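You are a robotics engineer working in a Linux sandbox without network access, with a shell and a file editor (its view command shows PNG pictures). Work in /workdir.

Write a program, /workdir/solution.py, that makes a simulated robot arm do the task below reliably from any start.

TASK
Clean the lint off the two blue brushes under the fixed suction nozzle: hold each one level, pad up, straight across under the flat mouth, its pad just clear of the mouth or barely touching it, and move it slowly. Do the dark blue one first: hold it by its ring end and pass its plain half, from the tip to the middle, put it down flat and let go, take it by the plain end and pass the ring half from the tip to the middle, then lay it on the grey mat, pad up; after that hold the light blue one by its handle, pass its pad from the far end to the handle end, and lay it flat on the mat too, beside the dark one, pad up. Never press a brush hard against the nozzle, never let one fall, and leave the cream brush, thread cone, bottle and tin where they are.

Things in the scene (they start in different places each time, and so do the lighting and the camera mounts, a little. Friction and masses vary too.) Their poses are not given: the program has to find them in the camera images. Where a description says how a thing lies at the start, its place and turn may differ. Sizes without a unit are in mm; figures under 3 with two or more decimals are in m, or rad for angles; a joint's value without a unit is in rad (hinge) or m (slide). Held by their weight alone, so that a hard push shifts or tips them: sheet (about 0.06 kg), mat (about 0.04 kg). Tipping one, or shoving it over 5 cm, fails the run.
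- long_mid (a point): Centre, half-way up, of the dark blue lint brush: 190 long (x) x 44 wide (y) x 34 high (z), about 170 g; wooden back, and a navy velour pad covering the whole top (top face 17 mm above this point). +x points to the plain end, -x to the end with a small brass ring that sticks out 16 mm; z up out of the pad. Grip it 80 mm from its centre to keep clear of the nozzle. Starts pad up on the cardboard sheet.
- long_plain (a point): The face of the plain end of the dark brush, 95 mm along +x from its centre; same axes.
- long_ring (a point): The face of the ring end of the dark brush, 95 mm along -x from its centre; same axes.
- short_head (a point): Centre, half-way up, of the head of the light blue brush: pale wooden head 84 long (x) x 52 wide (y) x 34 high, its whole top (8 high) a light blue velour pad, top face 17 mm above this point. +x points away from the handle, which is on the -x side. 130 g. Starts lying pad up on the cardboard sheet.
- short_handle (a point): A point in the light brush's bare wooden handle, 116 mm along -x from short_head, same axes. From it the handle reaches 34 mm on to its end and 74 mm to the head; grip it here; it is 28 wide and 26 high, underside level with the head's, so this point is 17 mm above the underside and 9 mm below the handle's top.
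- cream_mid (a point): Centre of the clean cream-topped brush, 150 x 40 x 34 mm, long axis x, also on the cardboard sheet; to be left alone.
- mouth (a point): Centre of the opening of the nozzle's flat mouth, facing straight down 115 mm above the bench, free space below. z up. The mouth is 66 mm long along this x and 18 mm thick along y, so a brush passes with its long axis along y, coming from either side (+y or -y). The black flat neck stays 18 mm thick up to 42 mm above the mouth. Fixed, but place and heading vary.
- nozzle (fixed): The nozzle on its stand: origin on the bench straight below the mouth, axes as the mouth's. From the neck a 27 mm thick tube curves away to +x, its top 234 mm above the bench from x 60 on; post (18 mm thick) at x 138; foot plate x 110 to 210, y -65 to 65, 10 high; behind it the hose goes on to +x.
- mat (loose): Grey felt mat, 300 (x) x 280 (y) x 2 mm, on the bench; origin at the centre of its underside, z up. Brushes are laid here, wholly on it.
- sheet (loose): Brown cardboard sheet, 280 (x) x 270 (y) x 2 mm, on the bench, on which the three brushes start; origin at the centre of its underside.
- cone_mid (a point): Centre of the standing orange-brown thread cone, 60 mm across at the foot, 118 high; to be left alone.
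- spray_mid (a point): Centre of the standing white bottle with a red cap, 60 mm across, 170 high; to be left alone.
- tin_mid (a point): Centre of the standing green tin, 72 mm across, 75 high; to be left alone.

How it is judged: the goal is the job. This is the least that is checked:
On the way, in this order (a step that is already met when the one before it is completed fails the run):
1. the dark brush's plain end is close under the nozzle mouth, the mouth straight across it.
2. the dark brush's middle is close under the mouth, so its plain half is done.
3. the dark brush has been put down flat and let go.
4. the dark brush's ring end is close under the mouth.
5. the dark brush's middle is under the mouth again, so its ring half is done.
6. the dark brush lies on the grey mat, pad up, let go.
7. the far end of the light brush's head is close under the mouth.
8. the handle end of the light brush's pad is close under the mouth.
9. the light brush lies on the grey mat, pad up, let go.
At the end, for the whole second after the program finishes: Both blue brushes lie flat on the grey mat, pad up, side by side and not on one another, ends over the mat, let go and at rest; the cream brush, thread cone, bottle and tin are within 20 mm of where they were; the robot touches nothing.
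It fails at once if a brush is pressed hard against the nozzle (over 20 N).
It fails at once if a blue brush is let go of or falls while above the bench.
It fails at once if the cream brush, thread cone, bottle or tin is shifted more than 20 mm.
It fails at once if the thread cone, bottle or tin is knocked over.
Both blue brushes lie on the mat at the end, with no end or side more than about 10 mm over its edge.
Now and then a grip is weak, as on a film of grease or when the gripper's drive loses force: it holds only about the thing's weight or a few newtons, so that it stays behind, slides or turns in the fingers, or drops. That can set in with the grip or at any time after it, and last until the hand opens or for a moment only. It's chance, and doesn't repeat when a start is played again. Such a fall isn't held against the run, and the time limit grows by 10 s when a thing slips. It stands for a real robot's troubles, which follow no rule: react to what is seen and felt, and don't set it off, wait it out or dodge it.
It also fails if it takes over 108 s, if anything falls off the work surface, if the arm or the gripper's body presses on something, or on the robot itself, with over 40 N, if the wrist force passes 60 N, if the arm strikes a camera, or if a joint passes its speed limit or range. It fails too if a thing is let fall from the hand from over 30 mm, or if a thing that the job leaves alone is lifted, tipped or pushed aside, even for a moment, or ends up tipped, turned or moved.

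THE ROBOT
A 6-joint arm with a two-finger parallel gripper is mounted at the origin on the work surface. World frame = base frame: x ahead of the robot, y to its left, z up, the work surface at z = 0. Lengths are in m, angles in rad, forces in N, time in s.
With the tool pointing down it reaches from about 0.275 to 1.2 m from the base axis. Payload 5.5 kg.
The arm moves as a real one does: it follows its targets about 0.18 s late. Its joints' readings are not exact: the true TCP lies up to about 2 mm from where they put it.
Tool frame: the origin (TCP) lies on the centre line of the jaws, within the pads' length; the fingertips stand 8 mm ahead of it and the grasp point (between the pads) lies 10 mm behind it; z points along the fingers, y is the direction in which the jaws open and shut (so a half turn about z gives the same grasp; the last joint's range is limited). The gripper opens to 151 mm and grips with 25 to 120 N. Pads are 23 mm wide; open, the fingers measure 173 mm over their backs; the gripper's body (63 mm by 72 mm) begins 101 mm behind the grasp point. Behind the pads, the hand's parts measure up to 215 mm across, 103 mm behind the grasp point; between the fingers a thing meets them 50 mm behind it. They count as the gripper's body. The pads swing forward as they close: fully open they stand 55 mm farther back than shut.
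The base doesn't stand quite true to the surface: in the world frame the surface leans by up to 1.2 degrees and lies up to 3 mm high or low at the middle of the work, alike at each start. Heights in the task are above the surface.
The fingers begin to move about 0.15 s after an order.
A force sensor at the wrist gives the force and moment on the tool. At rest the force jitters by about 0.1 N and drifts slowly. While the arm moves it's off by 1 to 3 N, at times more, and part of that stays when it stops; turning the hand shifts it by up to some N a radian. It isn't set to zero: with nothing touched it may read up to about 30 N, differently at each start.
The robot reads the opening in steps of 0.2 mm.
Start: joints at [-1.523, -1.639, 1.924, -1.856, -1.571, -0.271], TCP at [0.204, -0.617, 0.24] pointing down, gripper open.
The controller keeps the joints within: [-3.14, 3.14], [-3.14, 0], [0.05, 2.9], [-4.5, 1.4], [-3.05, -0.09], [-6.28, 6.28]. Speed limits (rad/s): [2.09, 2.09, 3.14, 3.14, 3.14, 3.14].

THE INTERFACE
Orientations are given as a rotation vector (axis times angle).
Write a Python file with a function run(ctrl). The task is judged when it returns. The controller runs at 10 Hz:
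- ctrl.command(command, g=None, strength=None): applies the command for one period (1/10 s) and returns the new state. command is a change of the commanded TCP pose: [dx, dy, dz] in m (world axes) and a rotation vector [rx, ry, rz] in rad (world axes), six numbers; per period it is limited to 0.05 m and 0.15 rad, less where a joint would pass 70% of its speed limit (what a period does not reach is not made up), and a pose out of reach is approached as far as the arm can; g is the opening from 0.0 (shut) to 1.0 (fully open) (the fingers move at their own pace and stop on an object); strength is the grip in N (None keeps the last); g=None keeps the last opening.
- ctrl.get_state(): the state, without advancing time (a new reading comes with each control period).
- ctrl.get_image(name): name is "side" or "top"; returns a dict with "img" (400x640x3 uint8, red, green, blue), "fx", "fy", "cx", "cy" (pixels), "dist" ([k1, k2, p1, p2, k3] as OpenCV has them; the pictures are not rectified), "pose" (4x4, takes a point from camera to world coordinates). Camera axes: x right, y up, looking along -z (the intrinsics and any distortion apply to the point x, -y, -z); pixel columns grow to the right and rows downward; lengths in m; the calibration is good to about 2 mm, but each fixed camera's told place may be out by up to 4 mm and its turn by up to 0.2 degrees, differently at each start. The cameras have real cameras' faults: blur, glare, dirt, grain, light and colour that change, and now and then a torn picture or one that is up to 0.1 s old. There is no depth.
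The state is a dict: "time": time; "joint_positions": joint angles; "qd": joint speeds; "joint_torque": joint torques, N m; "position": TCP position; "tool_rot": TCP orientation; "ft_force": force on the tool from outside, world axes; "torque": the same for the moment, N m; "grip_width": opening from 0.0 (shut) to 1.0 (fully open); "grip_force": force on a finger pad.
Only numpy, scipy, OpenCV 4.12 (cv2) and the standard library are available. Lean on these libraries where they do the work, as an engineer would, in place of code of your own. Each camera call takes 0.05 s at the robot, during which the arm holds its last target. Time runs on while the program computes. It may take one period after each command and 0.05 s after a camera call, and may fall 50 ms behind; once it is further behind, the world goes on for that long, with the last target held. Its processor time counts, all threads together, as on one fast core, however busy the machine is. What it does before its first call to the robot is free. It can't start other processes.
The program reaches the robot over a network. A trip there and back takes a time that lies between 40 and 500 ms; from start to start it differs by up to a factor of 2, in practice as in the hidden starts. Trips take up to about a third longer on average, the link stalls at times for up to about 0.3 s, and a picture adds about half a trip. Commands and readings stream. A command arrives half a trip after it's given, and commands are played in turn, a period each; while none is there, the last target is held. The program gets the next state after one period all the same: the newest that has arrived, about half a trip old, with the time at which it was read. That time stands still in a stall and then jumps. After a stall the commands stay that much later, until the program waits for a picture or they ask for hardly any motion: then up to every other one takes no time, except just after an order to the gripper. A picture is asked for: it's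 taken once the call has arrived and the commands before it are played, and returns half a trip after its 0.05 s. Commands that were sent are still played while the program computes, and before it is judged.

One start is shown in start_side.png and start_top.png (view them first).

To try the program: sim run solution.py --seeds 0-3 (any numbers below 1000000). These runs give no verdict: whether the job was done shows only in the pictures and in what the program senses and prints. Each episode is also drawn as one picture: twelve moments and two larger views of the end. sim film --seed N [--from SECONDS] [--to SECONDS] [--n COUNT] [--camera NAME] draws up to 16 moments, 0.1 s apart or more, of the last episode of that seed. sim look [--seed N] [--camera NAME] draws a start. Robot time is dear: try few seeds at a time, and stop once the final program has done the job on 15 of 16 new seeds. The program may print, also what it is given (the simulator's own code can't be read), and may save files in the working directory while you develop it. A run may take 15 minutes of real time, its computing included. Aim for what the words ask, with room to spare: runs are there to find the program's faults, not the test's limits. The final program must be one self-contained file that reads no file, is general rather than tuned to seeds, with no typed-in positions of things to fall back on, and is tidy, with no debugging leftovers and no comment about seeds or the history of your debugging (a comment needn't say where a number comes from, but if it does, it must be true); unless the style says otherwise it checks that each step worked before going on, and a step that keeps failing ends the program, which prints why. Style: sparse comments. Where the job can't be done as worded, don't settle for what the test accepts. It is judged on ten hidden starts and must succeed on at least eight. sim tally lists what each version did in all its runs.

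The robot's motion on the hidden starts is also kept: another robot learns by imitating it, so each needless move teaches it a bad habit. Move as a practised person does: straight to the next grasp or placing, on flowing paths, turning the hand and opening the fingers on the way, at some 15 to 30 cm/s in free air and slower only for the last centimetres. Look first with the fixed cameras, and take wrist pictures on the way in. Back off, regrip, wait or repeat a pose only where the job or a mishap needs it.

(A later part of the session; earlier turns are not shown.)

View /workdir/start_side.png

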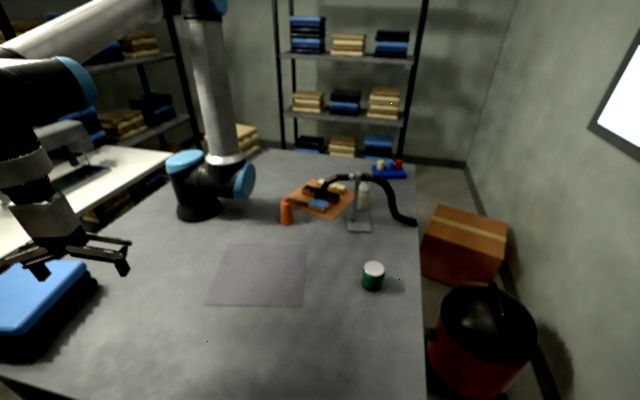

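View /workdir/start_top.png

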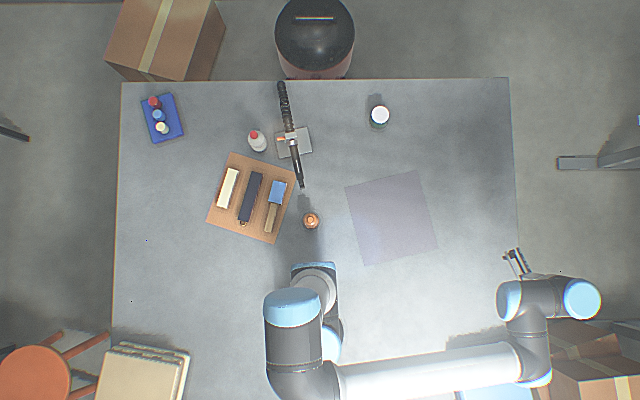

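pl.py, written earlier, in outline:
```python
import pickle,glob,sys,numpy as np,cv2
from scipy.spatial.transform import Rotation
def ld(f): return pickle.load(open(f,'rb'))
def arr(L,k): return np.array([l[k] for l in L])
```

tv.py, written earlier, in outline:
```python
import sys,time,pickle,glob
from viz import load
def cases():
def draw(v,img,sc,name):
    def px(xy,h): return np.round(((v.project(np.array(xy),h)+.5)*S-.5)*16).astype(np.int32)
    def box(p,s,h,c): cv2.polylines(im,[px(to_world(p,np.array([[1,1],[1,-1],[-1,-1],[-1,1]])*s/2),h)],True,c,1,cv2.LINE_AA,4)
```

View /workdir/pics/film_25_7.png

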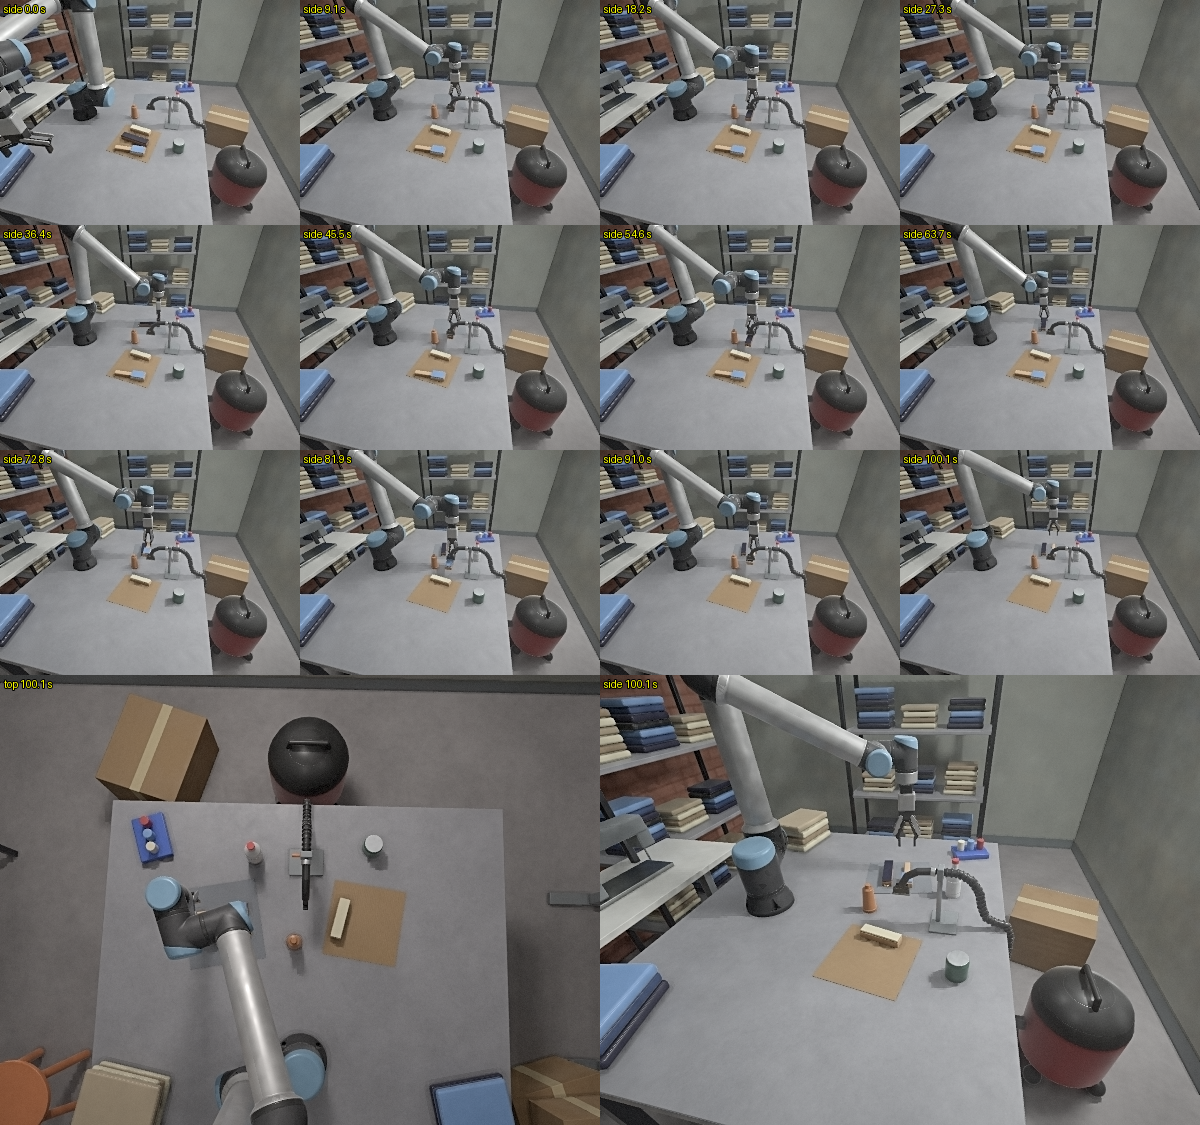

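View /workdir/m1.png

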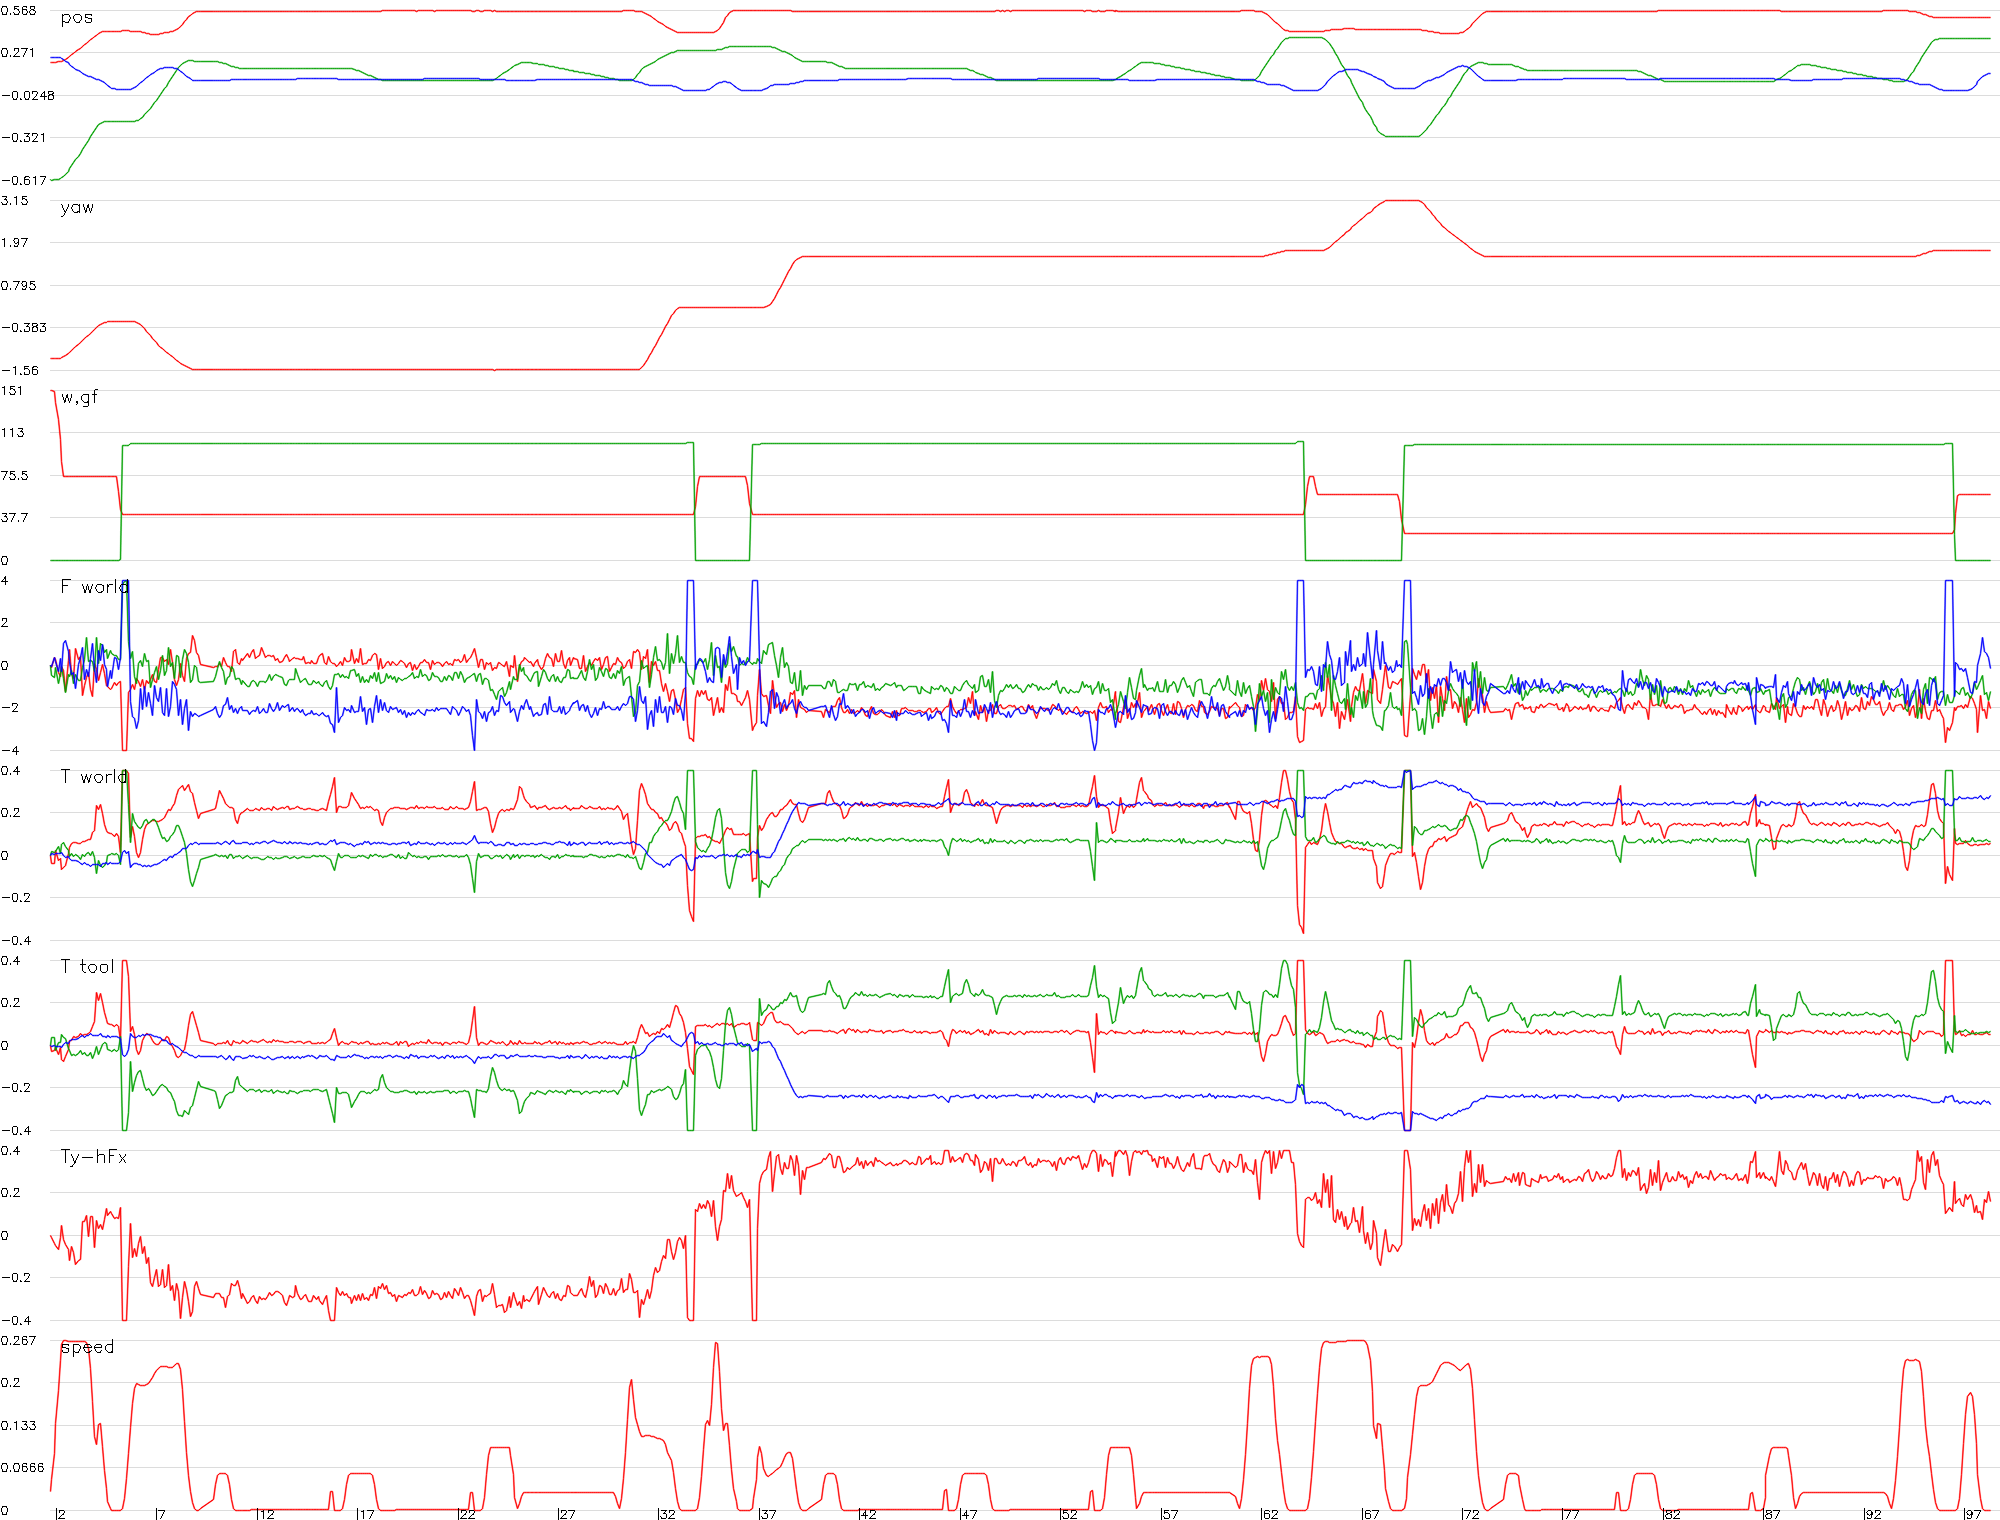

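```bash
cd /workdir; cat > reg.py <<'E'
from pl import *
d=ld(sorted(glob.glob('runs/*'))[0]); L=d['log']
L=[l for i,l in enumerate(L) if i==0 or l['time']>L[i-1]['time']]
t=arr(L,'time');P=arr(L,'position');T=arr(L,'torque');F=arr(L,'ft_force');R=Rotation.from_rotvec(arr(L,'tool_rot')).as_matrix();yaw=np.unwrap(np.arctan2(R[:,1,0],R[:,0,0]))
q=arr(L,'joint_positions');qd=arr(L,'qd'); w=arr(L,'grip_width')*151; gf=arr(L,'grip_force')
v=np.diff(P,axis=0)/np.diff(t)[:,None]; a=np.zeros_like(P); a[1:-1]=np.diff(v,axis=0)/((t[2:]-t[:-2])/2)[:,None]
ok=(F[:,2]-F[0,2]<2)&(arr(L,'tag')=='')&(t>2.6)
hd=[(gf>50)&(t<35),(gf>50)&(t>35)&(t<66),(gf>50)&(t>66)]
res=[]
for ax in (0,1):
    A=np.c_[np.ones(len(t)),np.cos(yaw),np.sin(yaw),a[:,1-ax],np.roll(a[:,1-ax],1),np.roll(a[:,1-ax],-1),np.array([h*R[:,ax,1] for h in hd]).T]
    k=np.linalg.lstsq(A[ok],T[ok,ax],rcond=None)[0]; r=T[:,ax]-A@k; print(k.round(3),r[ok].std(),abs(r[ok]).max()); res.append(r*ok)
plot(t,[('res',res,-.1,.1),('yaw',yaw),('a',a.T)],'m1.png',H=250)
print(d['imgs'][0][2].keys(), T[0],F[0])
for l in L:
    if 5<l['time']<6.2 or 33<l['time']<34.2 or 68.6<l['time']<69.8: print('%.2f %.2f %.2f'%(l['time'],l['cp'][2]*1e3,l['position'][2]*1e3),(l['ft_force']-F[0]).round(1),(l['torque']-T[0]).round(2),'%.1f %.1f'%(l['grip_width']*151,l['grip_force']))
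I=[cv2.resize((im['img'][80:280,170:400] if n=='top' else im['img'][100:300,200:430])[...,::-1],None,fx=2.5,fy=2.5,interpolation=cv2.INTER_CUBIC) for k,n,im in d['imgs'][4:10]]
cv2.imwrite('m2.png',np.vstack([np.hstack(I[0::2]),np.hstack(I[1::2])]))
E
python3 reg.py
```

View /workdir/m1.png

View /workdir/m2.png

```text
[-0.269  0.034  0.006 -0.37  -0.018  0.017 -0.17   0.173  0.084] 0.01137402496055843 0.10638626581536592
[-0.087 -0.011  0.036  0.21   0.102  0.059 -0.16   0.165  0.077] 0.010373743094919834 0.10538186089848312
dict_keys(['img', 'fx', 'fy', 'cx', 'cy', 'dist', 'pose']) [-0.32266079 -0.11591481 -0.13120335] [  3.99617111 -13.45235474   1.41521997]
5.08 15.58 16.36 [-0.9  0.5  0.3] [ 0.1   0.01 -0.04] 74.0 0.0
5.18 15.58 15.86 [-0.8  0.2 -0.2] [ 0.09 -0.   -0.04] 61.1 0.0
5.28 15.58 15.64 [-0.8  0.3  0.3] [ 0.01 -0.04 -0.03] 44.9 0.0
5.38 15.58 16.49 [-4.5  3.8 19.6] [1.42 1.41 0.01] 40.5 101.5
5.48 16.15 16.52 [-4.6  3.9 20.1] [1.48 1.48 0.02] 40.5 101.6
5.58 19.21 16.48 [-4.9  4.1 20.3] [1.51 1.52 0.01] 40.5 101.6
5.67 26.04 16.55 [-1.3  1.1 11.8] [0.38 0.24 0.02] 40.5 101.3
5.78 36.79 16.85 [-1.2  0.3 -1.7] [ 0.08  0.06 -0.06] 40.2 103.0
5.88 50.45 19.08 [-0.9  0.6 -2.4] [ 0.13  0.19 -0.04] 40.2 103.1
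5.98 64.57 25.40 [-1.2 -0.6 -2.5] [ 0.09  0.16 -0.04] 40.2 103.2
6.08 77.41 34.89 [-0.6 -0.9 -3. ] [ 0.01  0.14 -0.04] 40.2 103.2
6.17 88.92 46.02 [-0.8  0.1 -2.6] [-0.01  0.13 -0.05] 40.2 103.2
33.03 8.00 25.45 [-2.2  1.4 -1.9] [ 0.14  0.27 -0.01] 40.2 103.2
33.13 7.58 18.75 [-2.   0.1 -1.9] [ 0.11  0.25 -0.  ] 40.2 103.2
33.22 7.58 14.18 [-1.6  0.4 -2.1] [0.1  0.21 0.  ] 40.2 103.2
33.33 7.58 10.01 [-1.1  0.1 -2.6] [ 0.07  0.2  -0.01] 40.2 103.3
33.43 7.58 8.37 [-1.   0.1 -1.4] [ 0.04  0.12 -0.02] 40.2 103.5
33.51 7.58 7.99 [-2.8 -0.3  5.8] [-0.14  0.68 -0.05] 40.2 104.3
33.62 7.58 7.96 [-3.5 -0.5  7.6] [-0.26  0.86 -0.07] 40.2 104.4
33.73 7.58 7.94 [-3.5 -0.6  8.3] [-0.29  0.91 -0.07] 40.2 104.5
33.83 7.58 7.96 [-3.6 -0.9  8.8] [-0.31  0.92 -0.07] 40.2 104.5
33.92 7.58 7.67 [-1.6  0.  -0.2] [ 0.08  0.06 -0.01] 47.9 0.0
34.03 7.58 7.57 [-1.2  0.   0.1] [ 0.09  0.04 -0.02] 65.3 0.0
34.13 8.17 7.57 [-1.5  0.2  0.3] [ 0.09  0.03 -0.  ] 74.0 0.0
68.70 18.88 21.60 [-0.8 -2.  -0.3] [0.   0.04 0.32] 58.1 0.0
68.80 18.88 19.86 [-0.9 -2.   0.2] [0.01 0.03 0.32] 58.1 0.0
68.88 18.88 19.25 [-0.9 -2.1 -0.1] [0.02 0.03 0.32] 58.1 0.0
68.98 18.88 19.00 [-0.8 -2.   0. ] [0.01 0.04 0.32] 51.7 0.0
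69.08 18.88 18.88 [-0.6 -2.4 -0.1] [0.01 0.03 0.32] 35.8 0.0
69.20 18.88 19.81 [-3.3  1.1 17. ] [1.41 1.11 0.4 ] 23.3 102.0
69.29 19.46 19.81 [-3.4  1.2 18.2] [1.3  1.14 0.39] 23.3 102.0
69.38 22.58 19.79 [-3.4  1.  18.1] [1.29 1.17 0.39] 23.3 102.0
69.50 29.49 19.83 [-1.4 -1.1 13. ] [0.49 0.48 0.4 ] 23.3 101.6
69.60 39.61 20.04 [-0.2 -2.1 -1.3] [-0.01  0.05  0.31] 23.3 102.1
69.70 50.28 21.87 [-0.5 -2.1 -1.3] [0.01 0.14 0.32] 23.3 102.2
69.79 59.42 26.43 [-0.7 -2.2 -1.5] [-0.03  0.13  0.32] 23.3 102.2
```

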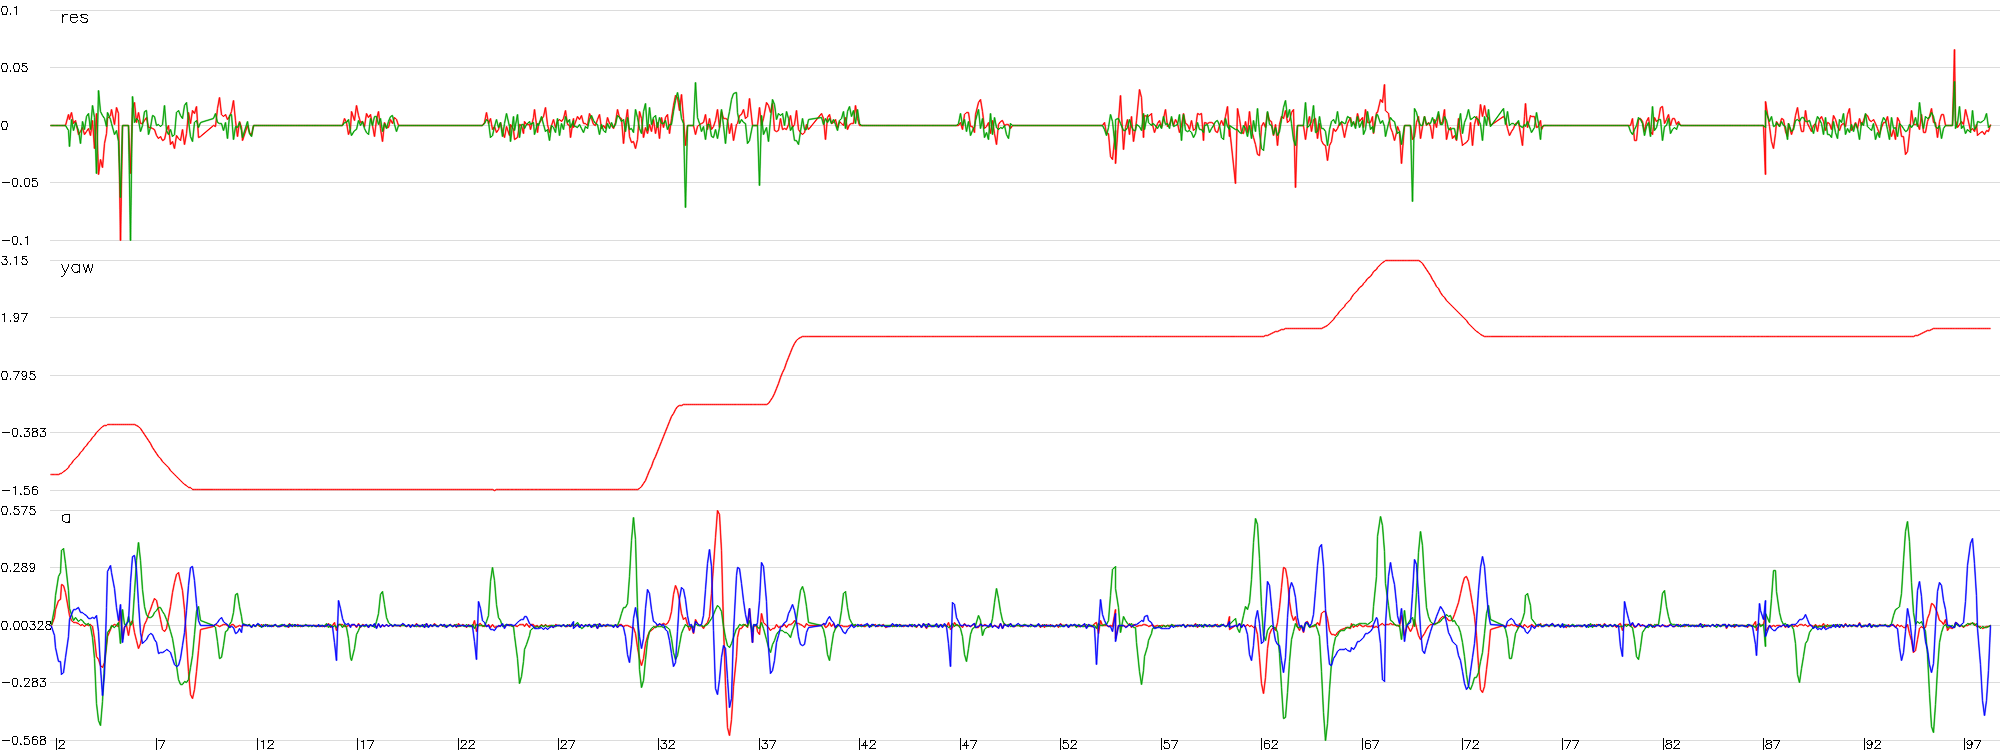

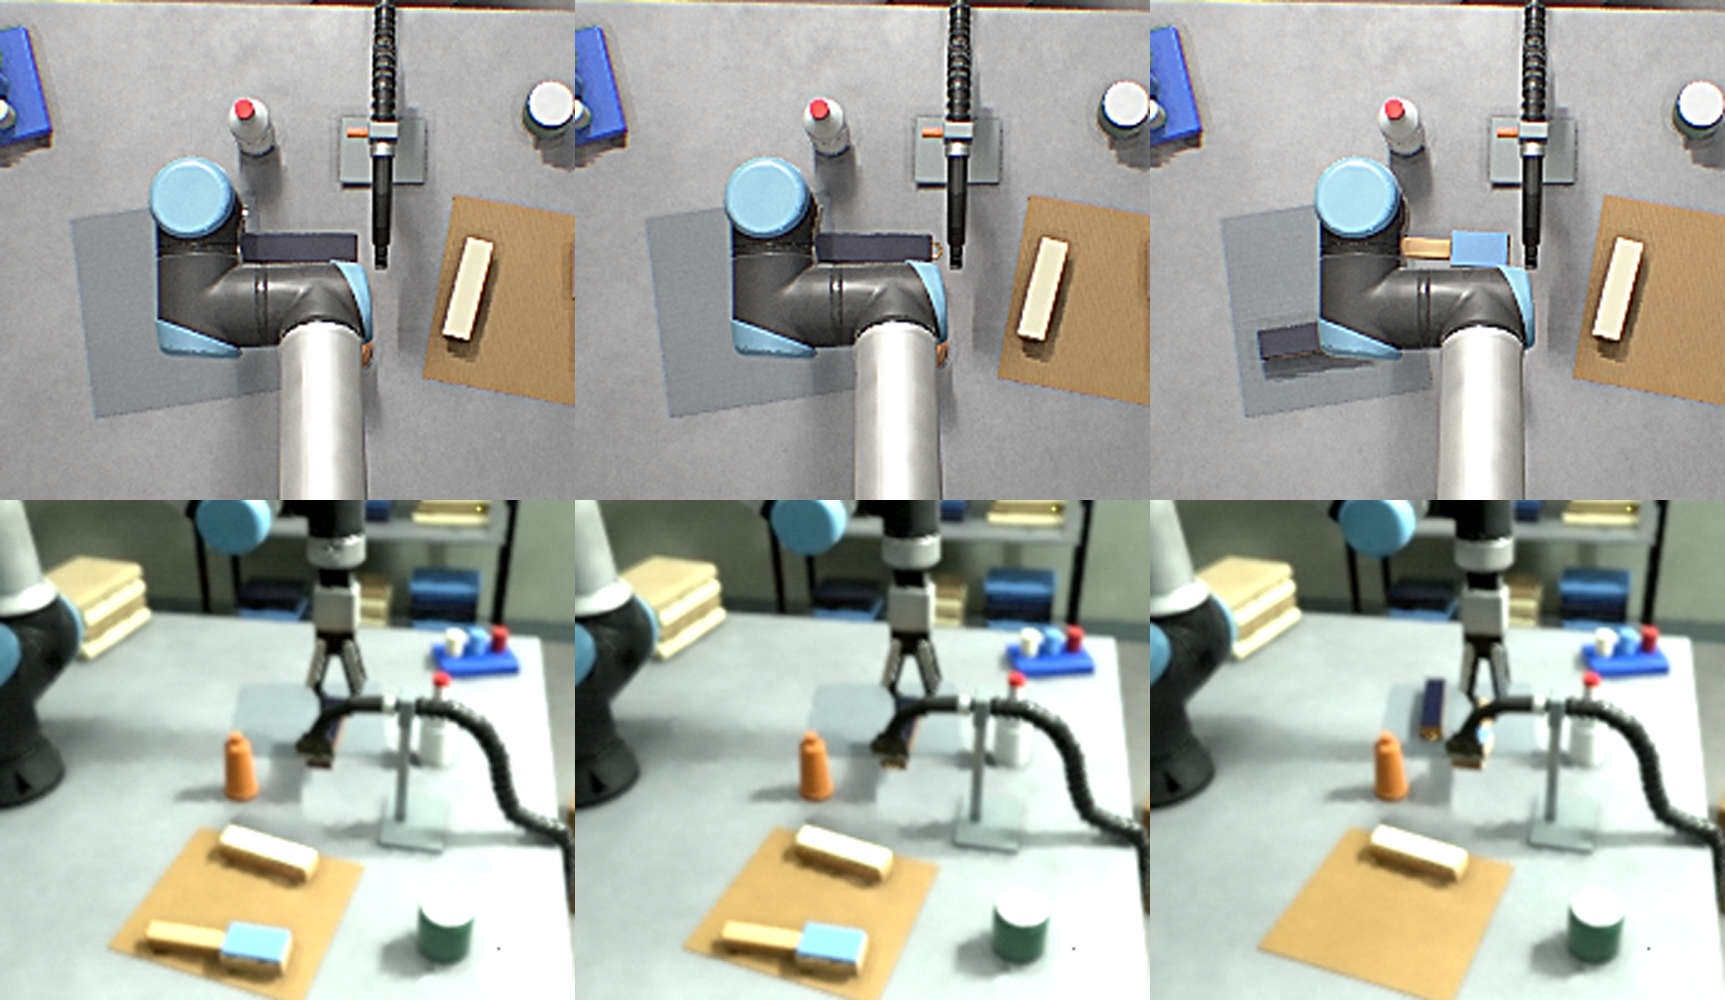

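```bash
cd /workdir; cat > t3.py <<'E'
from tv import *
from pl import ld
def cap(v,xy0,H,r):
    xy=grid(around(xy0,.11),.002); b=v.plan(np.clip(v.blue,-.1,.35),xy,H)
    p,s=match(b,xy,lambda x,y:(np.hypot(x,y)<r,abs(np.hypot(x,y)-r-.005)<.005),r+.01,[0.],np.linalg.norm(xy-xy0,axis=-1)<.03)
    rim=unit(np.linspace(0,2*np.pi,48,endpoint=False)); im=blur(v.blue,.8)
    p=fit_edges(v,im,p,r*rim,rim,H); return p[:2]-xy0,edge_steps(v,im,p,r*rim,rim,H).mean()
tob=lambda p:BENCH_TILT.inv().apply(p-BENCH_ORIGIN)
if __name__=='__main__':
  V=[View(load(k)['top'][:3]) for k in range(22)]; p0=load(0)['s']['position']
  for H in (.40,.42,.44,.46):
    c=tob(p0+[0,0,H])
    for r in (.042,.045,.048):
        o=[cap(v,c[:2],c[2],r) for v in V]; E=np.array([a for a,b in o]); print(H,r,(E.mean(0)*1e3).round(1),(E.std(0)*1e3).round(1),np.mean([b for a,b in o]).round(3))
  cv2.imwrite('m1.png',np.hstack([cv2.resize(load(k)['top'][0]['img'][240:360,480:620,::-1],None,fx=4,fy=4,interpolation=cv2.INTER_CUBIC) for k in (1,9,11)]))
E
python3 t3.py
```

View /workdir/m1.png

```text
0.4 0.042 [ -0.4 -10.7] [6.7 3.5] 0.436
0.4 0.045 [ -3.6 -11.5] [3.5 3.2] 0.632
0.4 0.048 [-2.8 -9.7] [3.2 3.7] 0.526
0.42 0.042 [ 0.1 -0.3] [5.4 3.4] 0.495
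0.42 0.045 [-0.7 -0.3] [3.2 3.2] 0.648
0.42 0.048 [-0.1  2.4] [3.1 4.2] 0.477
0.44 0.042 [ 1.8 10.6] [4.4 3.3] 0.549
0.44 0.045 [ 2.1 10.9] [3.  3.1] 0.634
0.44 0.048 [ 2.5 15.2] [3.1 3.3] 0.424
0.46 0.042 [ 3.8 21.4] [3.4 3.2] 0.611
0.46 0.045 [ 4.8 22.4] [3.  3.3] 0.589
0.46 0.048 [ 5.1 27.1] [3.2 3.2] 0.386
```

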